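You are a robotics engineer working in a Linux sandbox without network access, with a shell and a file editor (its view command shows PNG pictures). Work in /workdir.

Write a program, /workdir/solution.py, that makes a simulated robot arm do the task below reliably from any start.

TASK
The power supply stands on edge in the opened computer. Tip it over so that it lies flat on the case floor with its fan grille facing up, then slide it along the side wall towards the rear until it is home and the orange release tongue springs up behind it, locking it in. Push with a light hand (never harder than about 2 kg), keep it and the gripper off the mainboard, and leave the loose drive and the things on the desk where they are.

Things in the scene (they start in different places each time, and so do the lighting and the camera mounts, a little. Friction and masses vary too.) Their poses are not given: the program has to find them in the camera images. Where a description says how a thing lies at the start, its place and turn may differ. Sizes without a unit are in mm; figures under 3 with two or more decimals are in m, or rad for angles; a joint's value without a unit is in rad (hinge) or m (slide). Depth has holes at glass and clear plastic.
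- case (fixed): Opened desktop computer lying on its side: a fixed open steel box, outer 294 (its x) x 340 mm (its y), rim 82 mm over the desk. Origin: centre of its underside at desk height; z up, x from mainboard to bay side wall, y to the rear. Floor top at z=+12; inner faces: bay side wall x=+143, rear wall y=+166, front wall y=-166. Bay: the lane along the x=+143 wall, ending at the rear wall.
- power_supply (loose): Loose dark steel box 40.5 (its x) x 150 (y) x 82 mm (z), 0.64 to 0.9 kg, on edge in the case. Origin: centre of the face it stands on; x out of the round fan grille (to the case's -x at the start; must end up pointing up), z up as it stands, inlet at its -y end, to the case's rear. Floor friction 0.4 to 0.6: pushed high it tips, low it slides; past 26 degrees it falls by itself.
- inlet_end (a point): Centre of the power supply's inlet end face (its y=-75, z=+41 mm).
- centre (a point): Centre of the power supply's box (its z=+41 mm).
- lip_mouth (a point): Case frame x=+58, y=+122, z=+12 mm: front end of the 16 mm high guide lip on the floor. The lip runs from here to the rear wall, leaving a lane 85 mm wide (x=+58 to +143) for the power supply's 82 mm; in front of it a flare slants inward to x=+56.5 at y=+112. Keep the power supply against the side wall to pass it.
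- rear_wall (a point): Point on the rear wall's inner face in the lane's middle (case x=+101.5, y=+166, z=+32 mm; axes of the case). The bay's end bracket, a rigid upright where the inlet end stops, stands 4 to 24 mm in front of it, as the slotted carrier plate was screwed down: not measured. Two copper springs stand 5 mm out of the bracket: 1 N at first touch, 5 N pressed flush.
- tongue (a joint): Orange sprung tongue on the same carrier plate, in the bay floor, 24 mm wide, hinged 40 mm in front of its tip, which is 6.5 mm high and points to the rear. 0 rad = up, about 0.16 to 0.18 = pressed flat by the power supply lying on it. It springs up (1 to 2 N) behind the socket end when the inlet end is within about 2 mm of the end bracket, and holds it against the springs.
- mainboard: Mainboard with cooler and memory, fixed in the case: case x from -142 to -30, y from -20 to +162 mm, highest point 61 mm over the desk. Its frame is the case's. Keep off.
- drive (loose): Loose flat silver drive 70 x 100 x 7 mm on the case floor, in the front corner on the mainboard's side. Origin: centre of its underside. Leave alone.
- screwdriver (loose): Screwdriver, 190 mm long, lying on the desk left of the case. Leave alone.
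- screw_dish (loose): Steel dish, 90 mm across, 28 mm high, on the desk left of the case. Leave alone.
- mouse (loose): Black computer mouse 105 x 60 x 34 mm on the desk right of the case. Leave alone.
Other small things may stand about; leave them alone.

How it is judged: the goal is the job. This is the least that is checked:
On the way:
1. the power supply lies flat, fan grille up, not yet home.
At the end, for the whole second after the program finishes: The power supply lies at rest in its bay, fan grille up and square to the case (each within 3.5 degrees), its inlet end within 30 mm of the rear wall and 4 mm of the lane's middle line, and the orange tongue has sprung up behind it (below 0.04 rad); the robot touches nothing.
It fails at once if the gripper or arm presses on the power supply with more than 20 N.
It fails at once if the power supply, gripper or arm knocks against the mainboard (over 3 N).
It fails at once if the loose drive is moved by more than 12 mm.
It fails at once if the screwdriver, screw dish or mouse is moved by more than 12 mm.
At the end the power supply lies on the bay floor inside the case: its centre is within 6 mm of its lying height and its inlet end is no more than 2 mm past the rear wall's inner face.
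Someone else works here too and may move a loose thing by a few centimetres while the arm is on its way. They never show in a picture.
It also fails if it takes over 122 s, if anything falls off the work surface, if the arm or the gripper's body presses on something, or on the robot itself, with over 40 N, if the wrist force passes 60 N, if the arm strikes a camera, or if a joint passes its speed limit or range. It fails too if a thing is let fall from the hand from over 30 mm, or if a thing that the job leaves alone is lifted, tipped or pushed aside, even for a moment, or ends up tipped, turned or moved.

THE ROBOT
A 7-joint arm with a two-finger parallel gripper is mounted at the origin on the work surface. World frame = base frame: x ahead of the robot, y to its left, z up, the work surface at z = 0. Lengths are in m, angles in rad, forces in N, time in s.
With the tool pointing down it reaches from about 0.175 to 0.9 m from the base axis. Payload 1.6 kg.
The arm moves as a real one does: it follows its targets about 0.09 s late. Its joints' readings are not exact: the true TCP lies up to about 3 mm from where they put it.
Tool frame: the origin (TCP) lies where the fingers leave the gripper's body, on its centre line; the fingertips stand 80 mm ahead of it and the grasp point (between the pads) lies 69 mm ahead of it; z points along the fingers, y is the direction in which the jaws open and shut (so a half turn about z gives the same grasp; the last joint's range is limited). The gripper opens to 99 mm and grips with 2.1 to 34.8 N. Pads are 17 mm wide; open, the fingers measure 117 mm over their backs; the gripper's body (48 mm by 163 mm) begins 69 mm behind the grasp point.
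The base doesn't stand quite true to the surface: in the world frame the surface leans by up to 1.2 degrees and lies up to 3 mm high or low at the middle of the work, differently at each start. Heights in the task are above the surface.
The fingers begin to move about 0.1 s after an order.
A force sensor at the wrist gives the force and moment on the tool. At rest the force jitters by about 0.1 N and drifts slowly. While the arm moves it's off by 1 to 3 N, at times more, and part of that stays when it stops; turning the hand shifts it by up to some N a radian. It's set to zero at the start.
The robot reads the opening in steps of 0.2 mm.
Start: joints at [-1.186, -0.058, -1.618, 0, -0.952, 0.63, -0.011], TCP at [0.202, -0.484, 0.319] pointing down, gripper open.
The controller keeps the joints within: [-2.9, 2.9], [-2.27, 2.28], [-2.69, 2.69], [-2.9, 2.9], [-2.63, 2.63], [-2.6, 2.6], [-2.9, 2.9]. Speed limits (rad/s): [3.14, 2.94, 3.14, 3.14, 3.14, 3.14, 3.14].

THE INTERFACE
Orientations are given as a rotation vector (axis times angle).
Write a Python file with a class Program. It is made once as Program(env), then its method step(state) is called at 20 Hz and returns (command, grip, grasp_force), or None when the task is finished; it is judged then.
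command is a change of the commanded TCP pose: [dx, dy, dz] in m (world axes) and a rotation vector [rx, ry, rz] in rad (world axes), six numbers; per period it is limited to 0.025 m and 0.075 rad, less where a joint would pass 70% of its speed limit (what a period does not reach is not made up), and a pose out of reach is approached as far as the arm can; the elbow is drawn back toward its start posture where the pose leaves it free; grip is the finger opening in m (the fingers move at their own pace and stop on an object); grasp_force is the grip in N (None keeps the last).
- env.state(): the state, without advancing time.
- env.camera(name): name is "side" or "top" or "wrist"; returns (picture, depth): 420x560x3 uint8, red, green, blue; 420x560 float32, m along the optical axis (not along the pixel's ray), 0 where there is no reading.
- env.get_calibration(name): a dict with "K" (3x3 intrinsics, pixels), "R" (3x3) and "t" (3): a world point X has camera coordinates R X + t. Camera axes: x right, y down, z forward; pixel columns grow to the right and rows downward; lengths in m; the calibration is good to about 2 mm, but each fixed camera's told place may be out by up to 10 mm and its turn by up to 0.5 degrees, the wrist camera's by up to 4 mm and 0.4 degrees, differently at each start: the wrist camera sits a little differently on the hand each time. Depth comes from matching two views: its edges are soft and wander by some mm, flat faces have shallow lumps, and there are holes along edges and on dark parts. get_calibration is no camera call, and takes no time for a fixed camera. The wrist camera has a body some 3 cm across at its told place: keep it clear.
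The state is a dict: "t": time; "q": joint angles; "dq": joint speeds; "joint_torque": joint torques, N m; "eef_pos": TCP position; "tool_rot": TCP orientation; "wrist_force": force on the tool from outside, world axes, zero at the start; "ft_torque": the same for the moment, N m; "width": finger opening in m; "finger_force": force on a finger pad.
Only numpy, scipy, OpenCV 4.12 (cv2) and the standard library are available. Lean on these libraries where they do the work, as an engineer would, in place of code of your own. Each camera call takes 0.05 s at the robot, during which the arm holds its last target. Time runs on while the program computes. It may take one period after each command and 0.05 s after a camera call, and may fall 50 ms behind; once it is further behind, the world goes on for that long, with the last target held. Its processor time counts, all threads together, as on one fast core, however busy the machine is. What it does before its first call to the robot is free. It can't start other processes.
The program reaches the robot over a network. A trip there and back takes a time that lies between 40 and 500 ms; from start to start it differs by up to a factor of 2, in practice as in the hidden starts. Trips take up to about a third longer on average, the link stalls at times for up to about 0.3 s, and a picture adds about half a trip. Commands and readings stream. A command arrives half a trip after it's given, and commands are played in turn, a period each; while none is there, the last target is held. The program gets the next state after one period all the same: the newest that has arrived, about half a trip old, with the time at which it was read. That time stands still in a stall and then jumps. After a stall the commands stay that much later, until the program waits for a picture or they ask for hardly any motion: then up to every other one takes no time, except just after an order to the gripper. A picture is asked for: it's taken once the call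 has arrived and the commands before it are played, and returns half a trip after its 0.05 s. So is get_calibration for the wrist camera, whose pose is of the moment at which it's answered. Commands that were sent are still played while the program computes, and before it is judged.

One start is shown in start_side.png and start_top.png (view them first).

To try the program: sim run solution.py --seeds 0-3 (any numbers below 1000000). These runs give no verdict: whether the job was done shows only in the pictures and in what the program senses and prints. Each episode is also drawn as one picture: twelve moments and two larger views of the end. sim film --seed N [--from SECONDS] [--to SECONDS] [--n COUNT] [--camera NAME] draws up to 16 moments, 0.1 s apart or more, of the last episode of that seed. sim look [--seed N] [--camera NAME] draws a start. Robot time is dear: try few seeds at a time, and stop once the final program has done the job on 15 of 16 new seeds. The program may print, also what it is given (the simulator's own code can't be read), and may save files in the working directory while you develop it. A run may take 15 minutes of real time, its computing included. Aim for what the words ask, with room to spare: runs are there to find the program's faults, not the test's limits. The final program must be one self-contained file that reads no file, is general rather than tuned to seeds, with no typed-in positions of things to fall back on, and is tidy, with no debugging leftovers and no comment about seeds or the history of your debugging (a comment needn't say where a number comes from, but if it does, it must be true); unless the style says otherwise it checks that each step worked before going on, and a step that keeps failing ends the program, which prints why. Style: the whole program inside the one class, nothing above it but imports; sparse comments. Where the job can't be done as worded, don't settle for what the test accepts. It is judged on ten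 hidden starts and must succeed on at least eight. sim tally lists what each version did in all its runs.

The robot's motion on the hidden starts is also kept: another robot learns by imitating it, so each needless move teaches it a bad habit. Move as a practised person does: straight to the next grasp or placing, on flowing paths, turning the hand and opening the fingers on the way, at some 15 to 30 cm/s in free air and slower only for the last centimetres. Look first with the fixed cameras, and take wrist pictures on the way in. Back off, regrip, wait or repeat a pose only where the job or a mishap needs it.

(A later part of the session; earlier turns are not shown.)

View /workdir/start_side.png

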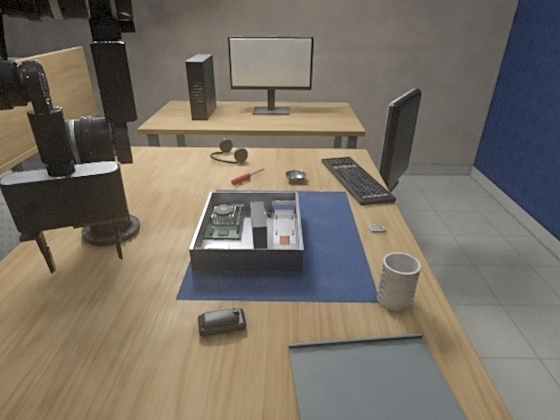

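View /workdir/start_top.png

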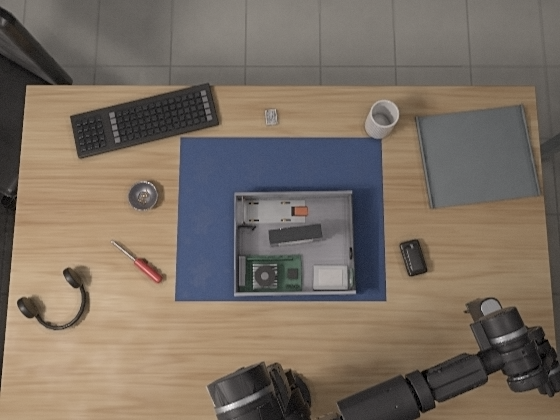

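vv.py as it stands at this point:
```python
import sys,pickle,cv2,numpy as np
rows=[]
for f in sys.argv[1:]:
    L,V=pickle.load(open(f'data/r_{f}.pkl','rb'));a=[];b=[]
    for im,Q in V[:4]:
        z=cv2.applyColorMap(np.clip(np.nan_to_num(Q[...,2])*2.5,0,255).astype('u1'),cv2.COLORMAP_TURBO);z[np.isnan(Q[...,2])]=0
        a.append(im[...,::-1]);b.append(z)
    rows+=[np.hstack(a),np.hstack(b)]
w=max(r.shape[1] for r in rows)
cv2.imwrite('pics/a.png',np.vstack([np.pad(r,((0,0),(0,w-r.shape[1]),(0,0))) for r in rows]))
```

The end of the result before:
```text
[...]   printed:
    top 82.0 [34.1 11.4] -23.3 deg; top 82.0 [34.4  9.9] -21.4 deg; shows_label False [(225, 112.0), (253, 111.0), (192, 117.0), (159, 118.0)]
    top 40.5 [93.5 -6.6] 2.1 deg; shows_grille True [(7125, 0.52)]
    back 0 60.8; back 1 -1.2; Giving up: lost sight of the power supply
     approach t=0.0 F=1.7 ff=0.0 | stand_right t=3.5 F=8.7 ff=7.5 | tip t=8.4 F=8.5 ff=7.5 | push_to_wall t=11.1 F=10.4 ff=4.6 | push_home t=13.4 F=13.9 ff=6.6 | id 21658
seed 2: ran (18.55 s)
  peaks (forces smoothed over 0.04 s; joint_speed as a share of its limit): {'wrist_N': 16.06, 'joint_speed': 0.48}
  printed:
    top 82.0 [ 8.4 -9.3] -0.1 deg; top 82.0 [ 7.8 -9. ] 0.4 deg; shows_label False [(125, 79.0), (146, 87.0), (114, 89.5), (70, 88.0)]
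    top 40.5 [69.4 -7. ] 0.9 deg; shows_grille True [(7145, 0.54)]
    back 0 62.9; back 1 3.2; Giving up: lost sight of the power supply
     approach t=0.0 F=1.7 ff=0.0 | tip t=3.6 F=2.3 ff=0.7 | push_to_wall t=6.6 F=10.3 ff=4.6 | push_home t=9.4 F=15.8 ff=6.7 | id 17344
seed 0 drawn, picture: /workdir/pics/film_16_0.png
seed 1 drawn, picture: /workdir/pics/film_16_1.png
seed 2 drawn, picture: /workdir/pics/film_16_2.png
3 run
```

```bash
cd /workdir; python3 vv.py 6677 17344; cat > lg.py <<'E'
import sys,pickle,numpy as np
L,V=pickle.load(open(f'data/r_{sys.argv[1]}.pkl','rb'))
for p,v in L[::int(sys.argv[4])]:
    if float(sys.argv[2])<=v[0]<=float(sys.argv[3]): print(p[-4:],' '.join('%.1f'%x+(' |' if i in(0,3,6,9,11) else '') for i,x in enumerate(v[:12])),v[12:].astype(int))
E
python3 lg.py 17344 4 20 2
```

View /workdir/pics/a.png

View /workdir/pics/film_16_0.png

```text
tip 4.2 | -32.3 -8.0 176.0 | -31.8 -8.4 178.4 | -0.2 -0.1 0.2 | 99.0 0.0 | [ 0 -3 -5]
tip 4.2 | -34.2 -8.1 168.4 | -31.7 -8.4 178.3 | -0.1 -0.1 0.2 | 99.0 0.0 | [-14  -1 -11]
tip 4.3 | -37.7 -8.4 154.7 | -31.7 -8.4 178.2 | -0.0 -0.3 0.1 | 99.0 0.0 | [-2  4 -8]
tip 4.5 | -41.5 -8.8 139.5 | -31.7 -8.3 178.0 | -0.0 -0.2 0.2 | 99.0 0.0 | [-4  4  0]
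tip 4.5 | -45.1 -9.1 124.5 | -31.6 -8.3 177.9 | -0.1 0.1 0.5 | 98.8 0.0 | [-5  3  1]
tip 4.6 | -47.1 -9.4 110.5 | -32.0 -8.4 173.7 | 0.3 -0.5 1.3 | 95.6 0.0 | [-6  0 -1]
tip 4.7 | -46.8 -9.4 97.9 | -34.6 -8.8 162.8 | 0.8 -0.5 1.4 | 87.8 0.0 | [-17 -16  -5]
tip 4.7 | -45.3 -9.4 86.6 | -35.3 -8.9 160.3 | 0.9 -0.3 1.4 | 86.4 0.0 | [-6 -9  1]
tip 5.0 | -42.5 -9.4 79.3 | -44.4 -9.7 128.5 | -0.1 -0.1 -0.2 | 56.0 0.0 | [-8  0 -2]
tip 5.0 | -38.2 -9.4 77.3 | -47.4 -10.1 117.6 | -1.1 -0.3 -1.4 | 42.7 0.0 | [-15  22   0]
tip 5.1 | -33.6 -9.3 78.4 | -47.2 -9.9 113.9 | -0.0 -0.7 0.5 | 38.5 0.0 | [-13   8  -5]
tip 5.2 | -29.1 -9.3 80.4 | -45.0 -9.2 104.8 | 0.2 -0.0 -0.0 | 32.8 0.0 | [ -5 -13   0]
tip 5.3 | -24.5 -9.2 82.5 | -45.7 -9.6 89.3 | -0.3 -0.1 -0.4 | 30.4 0.0 | [-12   4  -4]
tip 5.4 | -19.9 -9.2 84.3 | -44.3 -9.7 79.8 | -0.6 0.1 -0.1 | 29.9 0.0 | [-7  5 -1]
tip 5.5 | -15.1 -9.2 85.8 | -40.6 -9.8 76.2 | -1.0 -0.3 -0.2 | 29.9 0.0 | [-11  12  -1]
tip 5.6 | -10.2 -9.1 86.9 | -34.7 -9.6 77.8 | -0.1 0.3 -0.1 | 29.9 0.0 | [-3 -1  1]
tip 5.7 | -5.3 -9.1 87.7 | -30.3 -9.6 80.3 | -1.2 -0.2 -0.6 | 29.9 0.6 | [ -7 258   2]
tip 5.8 | -0.4 -9.1 88.3 | -25.8 -9.5 82.6 | -1.3 0.2 -0.6 | 29.9 0.6 | [ 19 248   3]
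tip 6.0 | 4.5 -9.0 88.5 | -19.6 -9.4 85.1 | -1.7 0.3 -0.3 | 29.9 0.5 | [ 51 212   8]
tip 6.0 | 8.3 -9.0 88.5 | -16.7 -9.3 86.0 | -1.5 0.4 0.5 | 29.9 0.6 | [ 93 216  11]
tip 6.1 | 9.7 -9.0 88.4 | -11.8 -9.2 87.3 | -1.3 0.2 1.0 | 29.9 0.6 | [ 64 156   9]
tip 6.2 | 9.8 -9.0 88.4 | -10.1 -9.2 87.7 | -1.1 0.6 1.0 | 29.9 0.5 | [ 52 133  17]
tip 6.2 | 9.8 -9.0 88.4 | -5.2 -9.2 88.4 | -0.5 -0.5 0.6 | 29.9 0.3 | [14 63 13]
tip 6.4 | 9.8 -9.0 88.4 | 3.7 -9.3 88.9 | 0.1 -0.2 -0.0 | 29.9 0.0 | [-9 -5  1]
tip 6.5 | 9.8 -9.0 88.4 | 7.5 -9.3 88.8 | 0.3 -0.5 -0.2 | 29.9 0.0 | [ -9 -14  -7]
wall 6.6 | 9.7 -8.9 88.2 | 9.7 -9.3 88.5 | 0.0 -0.4 0.1 | 29.9 0.0 | [ -6 -19   2]
wall 7.2 | 7.5 -8.2 84.9 | 10.2 -9.4 89.1 | 0.1 -0.2 0.0 | 29.9 0.0 | [-15   1  -3]
wall 7.3 | 2.3 -6.5 76.1 | 10.2 -9.4 89.1 | -0.1 -0.2 0.3 | 29.9 0.0 | [-14  -1   0]
wall 7.4 | -1.4 -5.1 64.7 | 10.2 -9.4 89.1 | -0.2 -0.1 -0.1 | 29.9 0.0 | [-11   5  -4]
wall 7.5 | -1.7 -4.8 53.6 | 10.1 -9.4 89.0 | 0.0 -0.1 0.1 | 29.9 0.0 | [-4 -1 -6]
wall 7.6 | -0.9 -4.8 43.2 | 8.7 -9.0 86.7 | 0.0 -0.2 0.0 | 29.9 0.0 | [ 1 -1 -3]
wall 7.7 | 1.1 -4.8 36.3 | 6.3 -8.0 82.2 | 0.4 -0.6 0.1 | 29.9 0.0 | [-18 -30   4]
wall 7.8 | 4.9 -4.8 34.1 | 1.1 -6.3 72.2 | -0.8 -0.8 0.7 | 29.9 0.0 | [-6 13 -1]
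wall 7.9 | 9.3 -4.8 34.0 | -2.1 -5.5 61.3 | -0.7 -0.5 0.3 | 29.9 0.0 | [-4 31  5]
wall 8.0 | 13.8 -4.8 34.0 | -1.6 -5.4 50.1 | -0.2 -0.2 0.5 | 29.9 0.0 | [-9  7 -4]
wall 8.1 | 18.3 -4.8 34.0 | -1.0 -5.4 41.8 | 0.4 -0.3 0.9 | 29.9 0.0 | [-7  3 -8]
wall 8.2 | 22.8 -4.8 34.0 | 0.9 -5.4 34.4 | -0.4 -0.3 -0.3 | 29.9 0.0 | [-6  9  1]
wall 8.3 | 27.3 -4.8 34.0 | 5.3 -5.3 33.2 | -0.2 0.0 -0.2 | 29.9 0.0 | [-10   1   0]
wall 8.4 | 31.8 -4.8 34.0 | 9.0 -5.3 33.8 | -2.8 0.0 -1.4 | 29.9 1.3 | [ 43 505  14]
wall 8.5 | 35.9 -4.8 34.0 | 11.3 -5.2 34.0 | -2.0 0.1 -1.5 | 29.9 1.2 | [ 45 462  14]
wall 8.6 | 39.1 -4.8 34.0 | 17.1 -5.1 34.4 | -2.3 -0.0 -1.7 | 29.9 1.2 | [ 31 449   7]
wall 8.7 | 41.3 -4.8 34.0 | 21.7 -5.1 34.4 | -2.6 0.2 -1.1 | 29.9 1.3 | [ 28 473   7]
wall 8.8 | 43.3 -4.8 34.0 | 28.6 -5.1 34.5 | -2.8 -0.1 -0.5 | 29.9 1.5 | [ 59 519  -1]
wall 8.9 | 45.2 -4.8 34.0 | 33.0 -5.1 34.5 | -3.5 0.1 -0.3 | 29.9 1.6 | [ 49 564   1]
wall 9.0 | 47.0 -4.8 34.0 | 37.6 -5.1 34.4 | -3.7 0.1 0.2 | 29.9 1.7 | [ 34 546  -8]
wall 9.1 | 47.8 -4.8 34.0 | 39.6 -5.3 34.3 | -4.6 -0.9 1.7 | 29.9 2.4 | [-108  781  -21]
wall 9.2 | 48.0 -4.8 34.0 | 39.9 -5.5 34.3 | -6.5 -1.4 3.3 | 29.9 3.3 | [-248 1008  -37]
wall 9.3 | 48.0 -4.8 34.0 | 40.3 -5.6 34.4 | -9.1 0.2 4.7 | 29.2 4.6 | [  78 1454   10]
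home 9.4 | 47.2 -4.8 34.0 | 42.0 -5.6 34.4 | -9.3 0.8 4.9 | 25.6 4.6 | [ 117 1458   13]
home 9.5 | 43.2 -4.8 34.0 | 43.7 -5.6 34.4 | -8.9 0.3 5.0 | 22.3 4.6 | [  81 1451   14]
home 9.6 | 36.1 -5.0 34.3 | 45.0 -5.6 34.4 | -8.9 0.1 5.5 | 19.8 4.6 | [  92 1453    3]
home 9.6 | 30.3 -8.1 38.7 | 45.1 -5.6 34.4 | -9.1 0.4 5.4 | 19.6 4.6 | [  92 1444    2]
home 9.8 | 28.2 -16.4 50.5 | 45.0 -5.6 34.4 | -9.2 1.3 4.2 | 19.8 4.6 | [ 259 1465   30]
home 9.9 | 29.3 -27.1 63.3 | 43.7 -5.6 34.4 | -9.0 1.8 3.2 | 22.5 4.6 | [ 386 1487   37]
home 10.0 | 33.4 -37.0 69.2 | 40.8 -5.6 34.4 | -4.5 -0.3 2.6 | 28.1 2.1 | [-129  668   -7]
home 10.1 | 39.4 -46.0 70.0 | 38.5 -5.8 35.2 | 0.9 -0.1 -0.4 | 29.7 0.0 | [ 12 -53  -3]
home 10.2 | 45.6 -55.0 70.0 | 31.3 -9.2 40.2 | -0.7 0.1 -0.8 | 30.1 0.0 | [25 41 -8]
home 10.2 | 51.9 -63.9 70.0 | 29.8 -12.0 44.5 | -0.2 -0.8 -0.4 | 30.1 0.0 | [12 33  4]
home 10.4 | 58.2 -72.9 70.0 | 32.5 -28.5 66.6 | -0.9 -0.4 1.0 | 31.0 0.0 | [-11  16  -2]
home 10.5 | 64.5 -81.9 70.0 | 36.7 -35.9 72.2 | -0.4 -0.1 0.5 | 31.5 0.0 | [-17   9   8]
home 10.6 | 70.8 -90.8 70.0 | 41.9 -45.3 73.3 | -0.3 -0.0 0.1 | 32.2 0.0 | [-5 15  0]
home 10.7 | 77.0 -99.8 70.0 | 47.3 -54.5 72.0 | 0.5 1.3 0.1 | 32.8 0.0 | [-15   2   4]
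home 10.8 | 83.3 -108.7 70.0 | 54.8 -65.8 71.3 | 0.2 -0.4 0.5 | 33.8 0.0 | [-11   0   4]
home 10.9 | 88.9 -116.5 68.8 | 61.7 -75.5 71.4 | 0.1 -0.1 0.9 | 34.4 0.0 | [-11   0   0]
home 11.0 | 91.9 -120.2 63.1 | 66.9 -83.0 71.5 | 0.2 -0.0 0.5 | 35.1 0.0 | [ 0 -1  3]
home 11.1 | 92.5 -120.0 53.2 | 74.8 -94.2 71.5 | -0.5 0.4 -0.1 | 36.0 0.0 | [-7  7  0]
home 11.2 | 92.5 -118.8 42.9 | 81.1 -103.2 71.5 | -0.2 0.0 0.1 | 36.7 0.0 | [-5  1 10]
home 11.3 | 92.5 -118.1 36.1 | 86.8 -111.3 71.3 | -0.8 -0.2 -0.3 | 37.1 0.0 | [-16   0   5]
home 11.4 | 92.5 -117.8 34.1 | 92.3 -118.3 69.4 | 0.6 0.4 0.8 | 37.8 0.0 | [-34 -20  12]
home 11.5 | 92.5 -117.8 34.0 | 95.0 -121.0 62.9 | 0.3 -0.1 -0.0 | 38.2 0.0 | [-32 -14   5]
home 11.6 | 92.5 -116.7 34.0 | 94.9 -120.8 52.4 | 0.7 0.2 -0.3 | 38.2 0.0 | [-15   4   1]
home 11.7 | 92.6 -113.8 34.0 | 92.8 -119.6 41.3 | -0.1 0.6 0.2 | 38.2 0.0 | [-6 11 -2]
home 11.8 | 92.7 -109.8 34.0 | 91.8 -118.8 34.7 | -0.1 -0.2 -0.2 | 38.2 0.0 | [-2  7 -8]
home 11.9 | 92.8 -105.8 34.0 | 92.2 -118.4 33.7 | 0.2 0.1 0.3 | 38.2 0.0 | [  0 -11   1]
home 12.0 | 92.9 -101.8 34.0 | 92.4 -118.2 34.1 | 0.1 0.1 0.3 | 38.2 0.0 | [-11  -5  -7]
home 12.1 | 93.0 -97.8 34.0 | 92.6 -117.8 34.4 | -0.1 -0.1 -0.0 | 38.5 0.0 | [-12  -5   4]
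home 12.2 | 93.1 -93.8 34.0 | 93.2 -113.8 34.9 | 0.5 -0.1 0.2 | 38.5 0.0 | [-19   1   5]
home 12.3 | 93.2 -89.8 34.0 | 93.2 -111.6 35.0 | -0.9 -5.3 0.4 | 38.7 2.4 | [-861  163   25]
home 12.4 | 93.3 -85.8 34.0 | 93.2 -106.5 34.9 | -1.6 -5.3 2.5 | 39.1 2.8 | [-895  262   41]
home 12.5 | 93.4 -81.8 34.0 | 93.1 -102.3 34.9 | -1.5 -6.3 2.7 | 39.4 3.0 | [-952  311   42]
home 12.6 | 93.5 -77.8 34.0 | 93.1 -98.3 34.9 | -2.0 -6.5 3.2 | 39.6 3.1 | [-999  346   46]
home 12.7 | 93.6 -73.8 34.0 | 93.0 -94.4 34.9 | -1.6 -6.6 3.6 | 39.8 3.3 | [-1022   381    62]
home 12.8 | 93.7 -69.8 34.0 | 93.0 -90.8 34.9 | -2.5 -6.3 3.7 | 40.3 3.4 | [-1055   421    71]
home 12.9 | 93.8 -65.8 34.0 | 92.9 -87.9 34.9 | -3.0 -6.2 3.8 | 40.3 3.5 | [-1083   449    70]
home 13.0 | 93.9 -61.8 34.0 | 92.9 -85.3 34.9 | -2.3 -7.1 3.9 | 40.5 3.6 | [-1115   476    73]
home 13.1 | 94.0 -57.8 34.0 | 92.8 -79.1 34.9 | -3.0 -7.3 4.3 | 41.0 3.8 | [-1174   531    90]
home 13.2 | 94.1 -53.8 34.0 | 92.7 -75.9 34.9 | -3.1 -7.6 4.4 | 41.2 3.9 | [-1198   553    96]
home 13.3 | 94.2 -49.8 34.0 | 92.7 -71.0 34.8 | -3.4 -7.6 4.7 | 41.6 4.1 | [-1244   600   102]
home 13.4 | 94.3 -45.8 34.0 | 92.6 -67.7 34.8 | -3.7 -8.1 4.8 | 41.9 4.1 | [-1249   607   101]
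home 13.4 | 94.4 -41.9 34.0 | 92.6 -66.1 34.8 | -3.9 -8.2 5.1 | 41.9 4.2 | [-1267   624    94]
home 13.6 | 94.5 -38.6 34.0 | 92.5 -59.3 34.8 | -3.6 -8.9 5.3 | 42.5 4.4 | [-1343   621   114]
home 13.7 | 94.5 -36.5 34.0 | 92.5 -55.4 34.8 | -3.9 -8.7 5.0 | 42.7 4.4 | [-1344   630   112]
home 13.8 | 94.5 -34.9 34.0 | 92.4 -51.8 34.8 | -3.6 -9.4 5.3 | 43.0 4.5 | [-1384   631   102]
home 13.9 | 94.5 -33.4 34.0 | 92.4 -48.2 34.8 | -3.8 -8.8 5.9 | 43.2 4.7 | [-1412   674   114]
home 13.9 | 94.5 -31.9 34.0 | 92.3 -47.2 34.8 | -3.8 -9.0 5.8 | 43.2 4.7 | [-1442   677   125]
home 14.0 | 94.5 -30.4 34.0 | 92.3 -43.5 34.8 | -4.3 -9.4 6.2 | 43.6 4.9 | [-1464   717   131]
home 14.2 | 94.5 -28.9 34.0 | 92.2 -38.8 34.8 | -4.5 -9.6 6.6 | 43.9 5.0 | [-1497   751   132]
home 14.3 | 94.5 -27.4 34.0 | 92.2 -37.5 34.8 | -4.3 -9.4 6.2 | 43.9 5.0 | [-1507   747   136]
home 14.4 | 94.5 -25.9 34.0 | 92.2 -36.0 34.8 | -4.2 -9.8 6.4 | 43.9 5.0 | [-1506   749   135]
home 14.5 | 94.5 -24.4 34.0 | 92.2 -34.7 34.8 | -4.4 -9.8 6.1 | 43.9 5.0 | [-1507   753   127]
home 14.6 | 94.5 -22.9 34.0 | 92.2 -33.2 34.8 | -4.6 -9.5 6.7 | 43.9 5.0 | [-1513   745   133]
home 14.7 | 94.5 -21.4 34.0 | 92.1 -32.2 34.8 | -4.4 -9.4 6.5 | 43.9 4.8 | [-1450   759   136]
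home 14.7 | 94.5 -19.9 34.0 | 92.2 -31.4 34.7 | -4.5 -9.2 6.7 | 43.9 4.8 | [-1436   745   132]
home 14.9 | 94.5 -18.4 34.0 | 92.1 -29.3 34.7 | -4.5 -10.6 6.4 | 43.9 5.5 | [-1678   741   135]
home 15.0 | 94.5 -16.9 34.0 | 92.1 -28.1 34.8 | -4.5 -11.9 7.0 | 43.9 6.2 | [-1900   753   124]
home 15.1 | 94.5 -15.4 34.0 | 92.1 -26.8 34.8 | -4.8 -12.9 7.4 | 43.6 6.7 | [-2073   751   137]
home 15.2 | 94.5 -16.1 34.0 | 92.1 -25.4 34.8 | -4.3 -12.9 7.0 | 41.2 6.7 | [-2067   739   131]
home 15.3 | 94.5 -19.6 34.0 | 92.1 -23.9 34.8 | -4.5 -12.9 7.4 | 38.2 6.7 | [-2075   733   116]
home 15.4 | 94.5 -25.9 34.0 | 92.0 -22.7 34.8 | -4.4 -12.9 7.4 | 35.8 6.7 | [-2092   740   113]
home 15.5 | 94.4 -32.4 35.4 | 92.0 -21.6 34.8 | -4.6 -13.2 7.5 | 33.5 6.7 | [-2100   748   112]
home 15.6 | 94.0 -36.4 42.5 | 92.0 -20.1 34.7 | -4.6 -12.6 7.4 | 30.6 6.7 | [-2082   744   113]
home 15.7 | 93.2 -37.6 55.7 | 92.1 -21.2 34.8 | -5.6 -12.4 8.1 | 32.8 6.7 | [-2057   981   145]
home 15.8 | 90.8 -34.2 70.1 | 92.5 -25.7 34.7 | -2.9 -3.4 1.0 | 41.4 1.7 | [-613  438   67]
home 15.9 | 86.1 -24.2 83.8 | 94.7 -27.6 34.8 | 0.6 1.2 -0.1 | 43.4 0.0 | [ 25 -38   1]
home 16.0 | 80.2 -10.7 97.1 | 94.4 -33.9 38.4 | 0.6 -0.5 -0.0 | 43.9 0.0 | [-21 -21  12]
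home 16.1 | 74.3 2.8 110.1 | 92.3 -37.2 49.2 | -0.3 -0.2 -0.8 | 44.1 0.0 | [-39   1   0]
home 16.2 | 69.6 13.4 120.3 | 92.2 -36.5 63.9 | 0.1 -0.6 0.0 | 44.1 0.0 | [-56 -16  -7]
home 16.2 | 67.7 17.7 124.5 | 92.2 -36.3 65.2 | 0.3 -0.8 0.2 | 44.1 0.0 | [-59 -14   4]
home 16.3 | 67.5 18.2 125.0 | 89.5 -29.1 80.7 | 0.9 -0.2 0.9 | 44.1 0.0 | [-51 -20  -4]
home 16.5 | 67.5 18.2 125.0 | 76.6 -1.9 106.5 | 0.3 -0.6 -0.2 | 44.1 0.0 | [-3 14 -2]
home 16.6 | 67.5 18.2 125.0 | 72.6 7.8 115.6 | -0.0 -0.2 0.4 | 44.1 0.0 | [ 5  8 -1]
```

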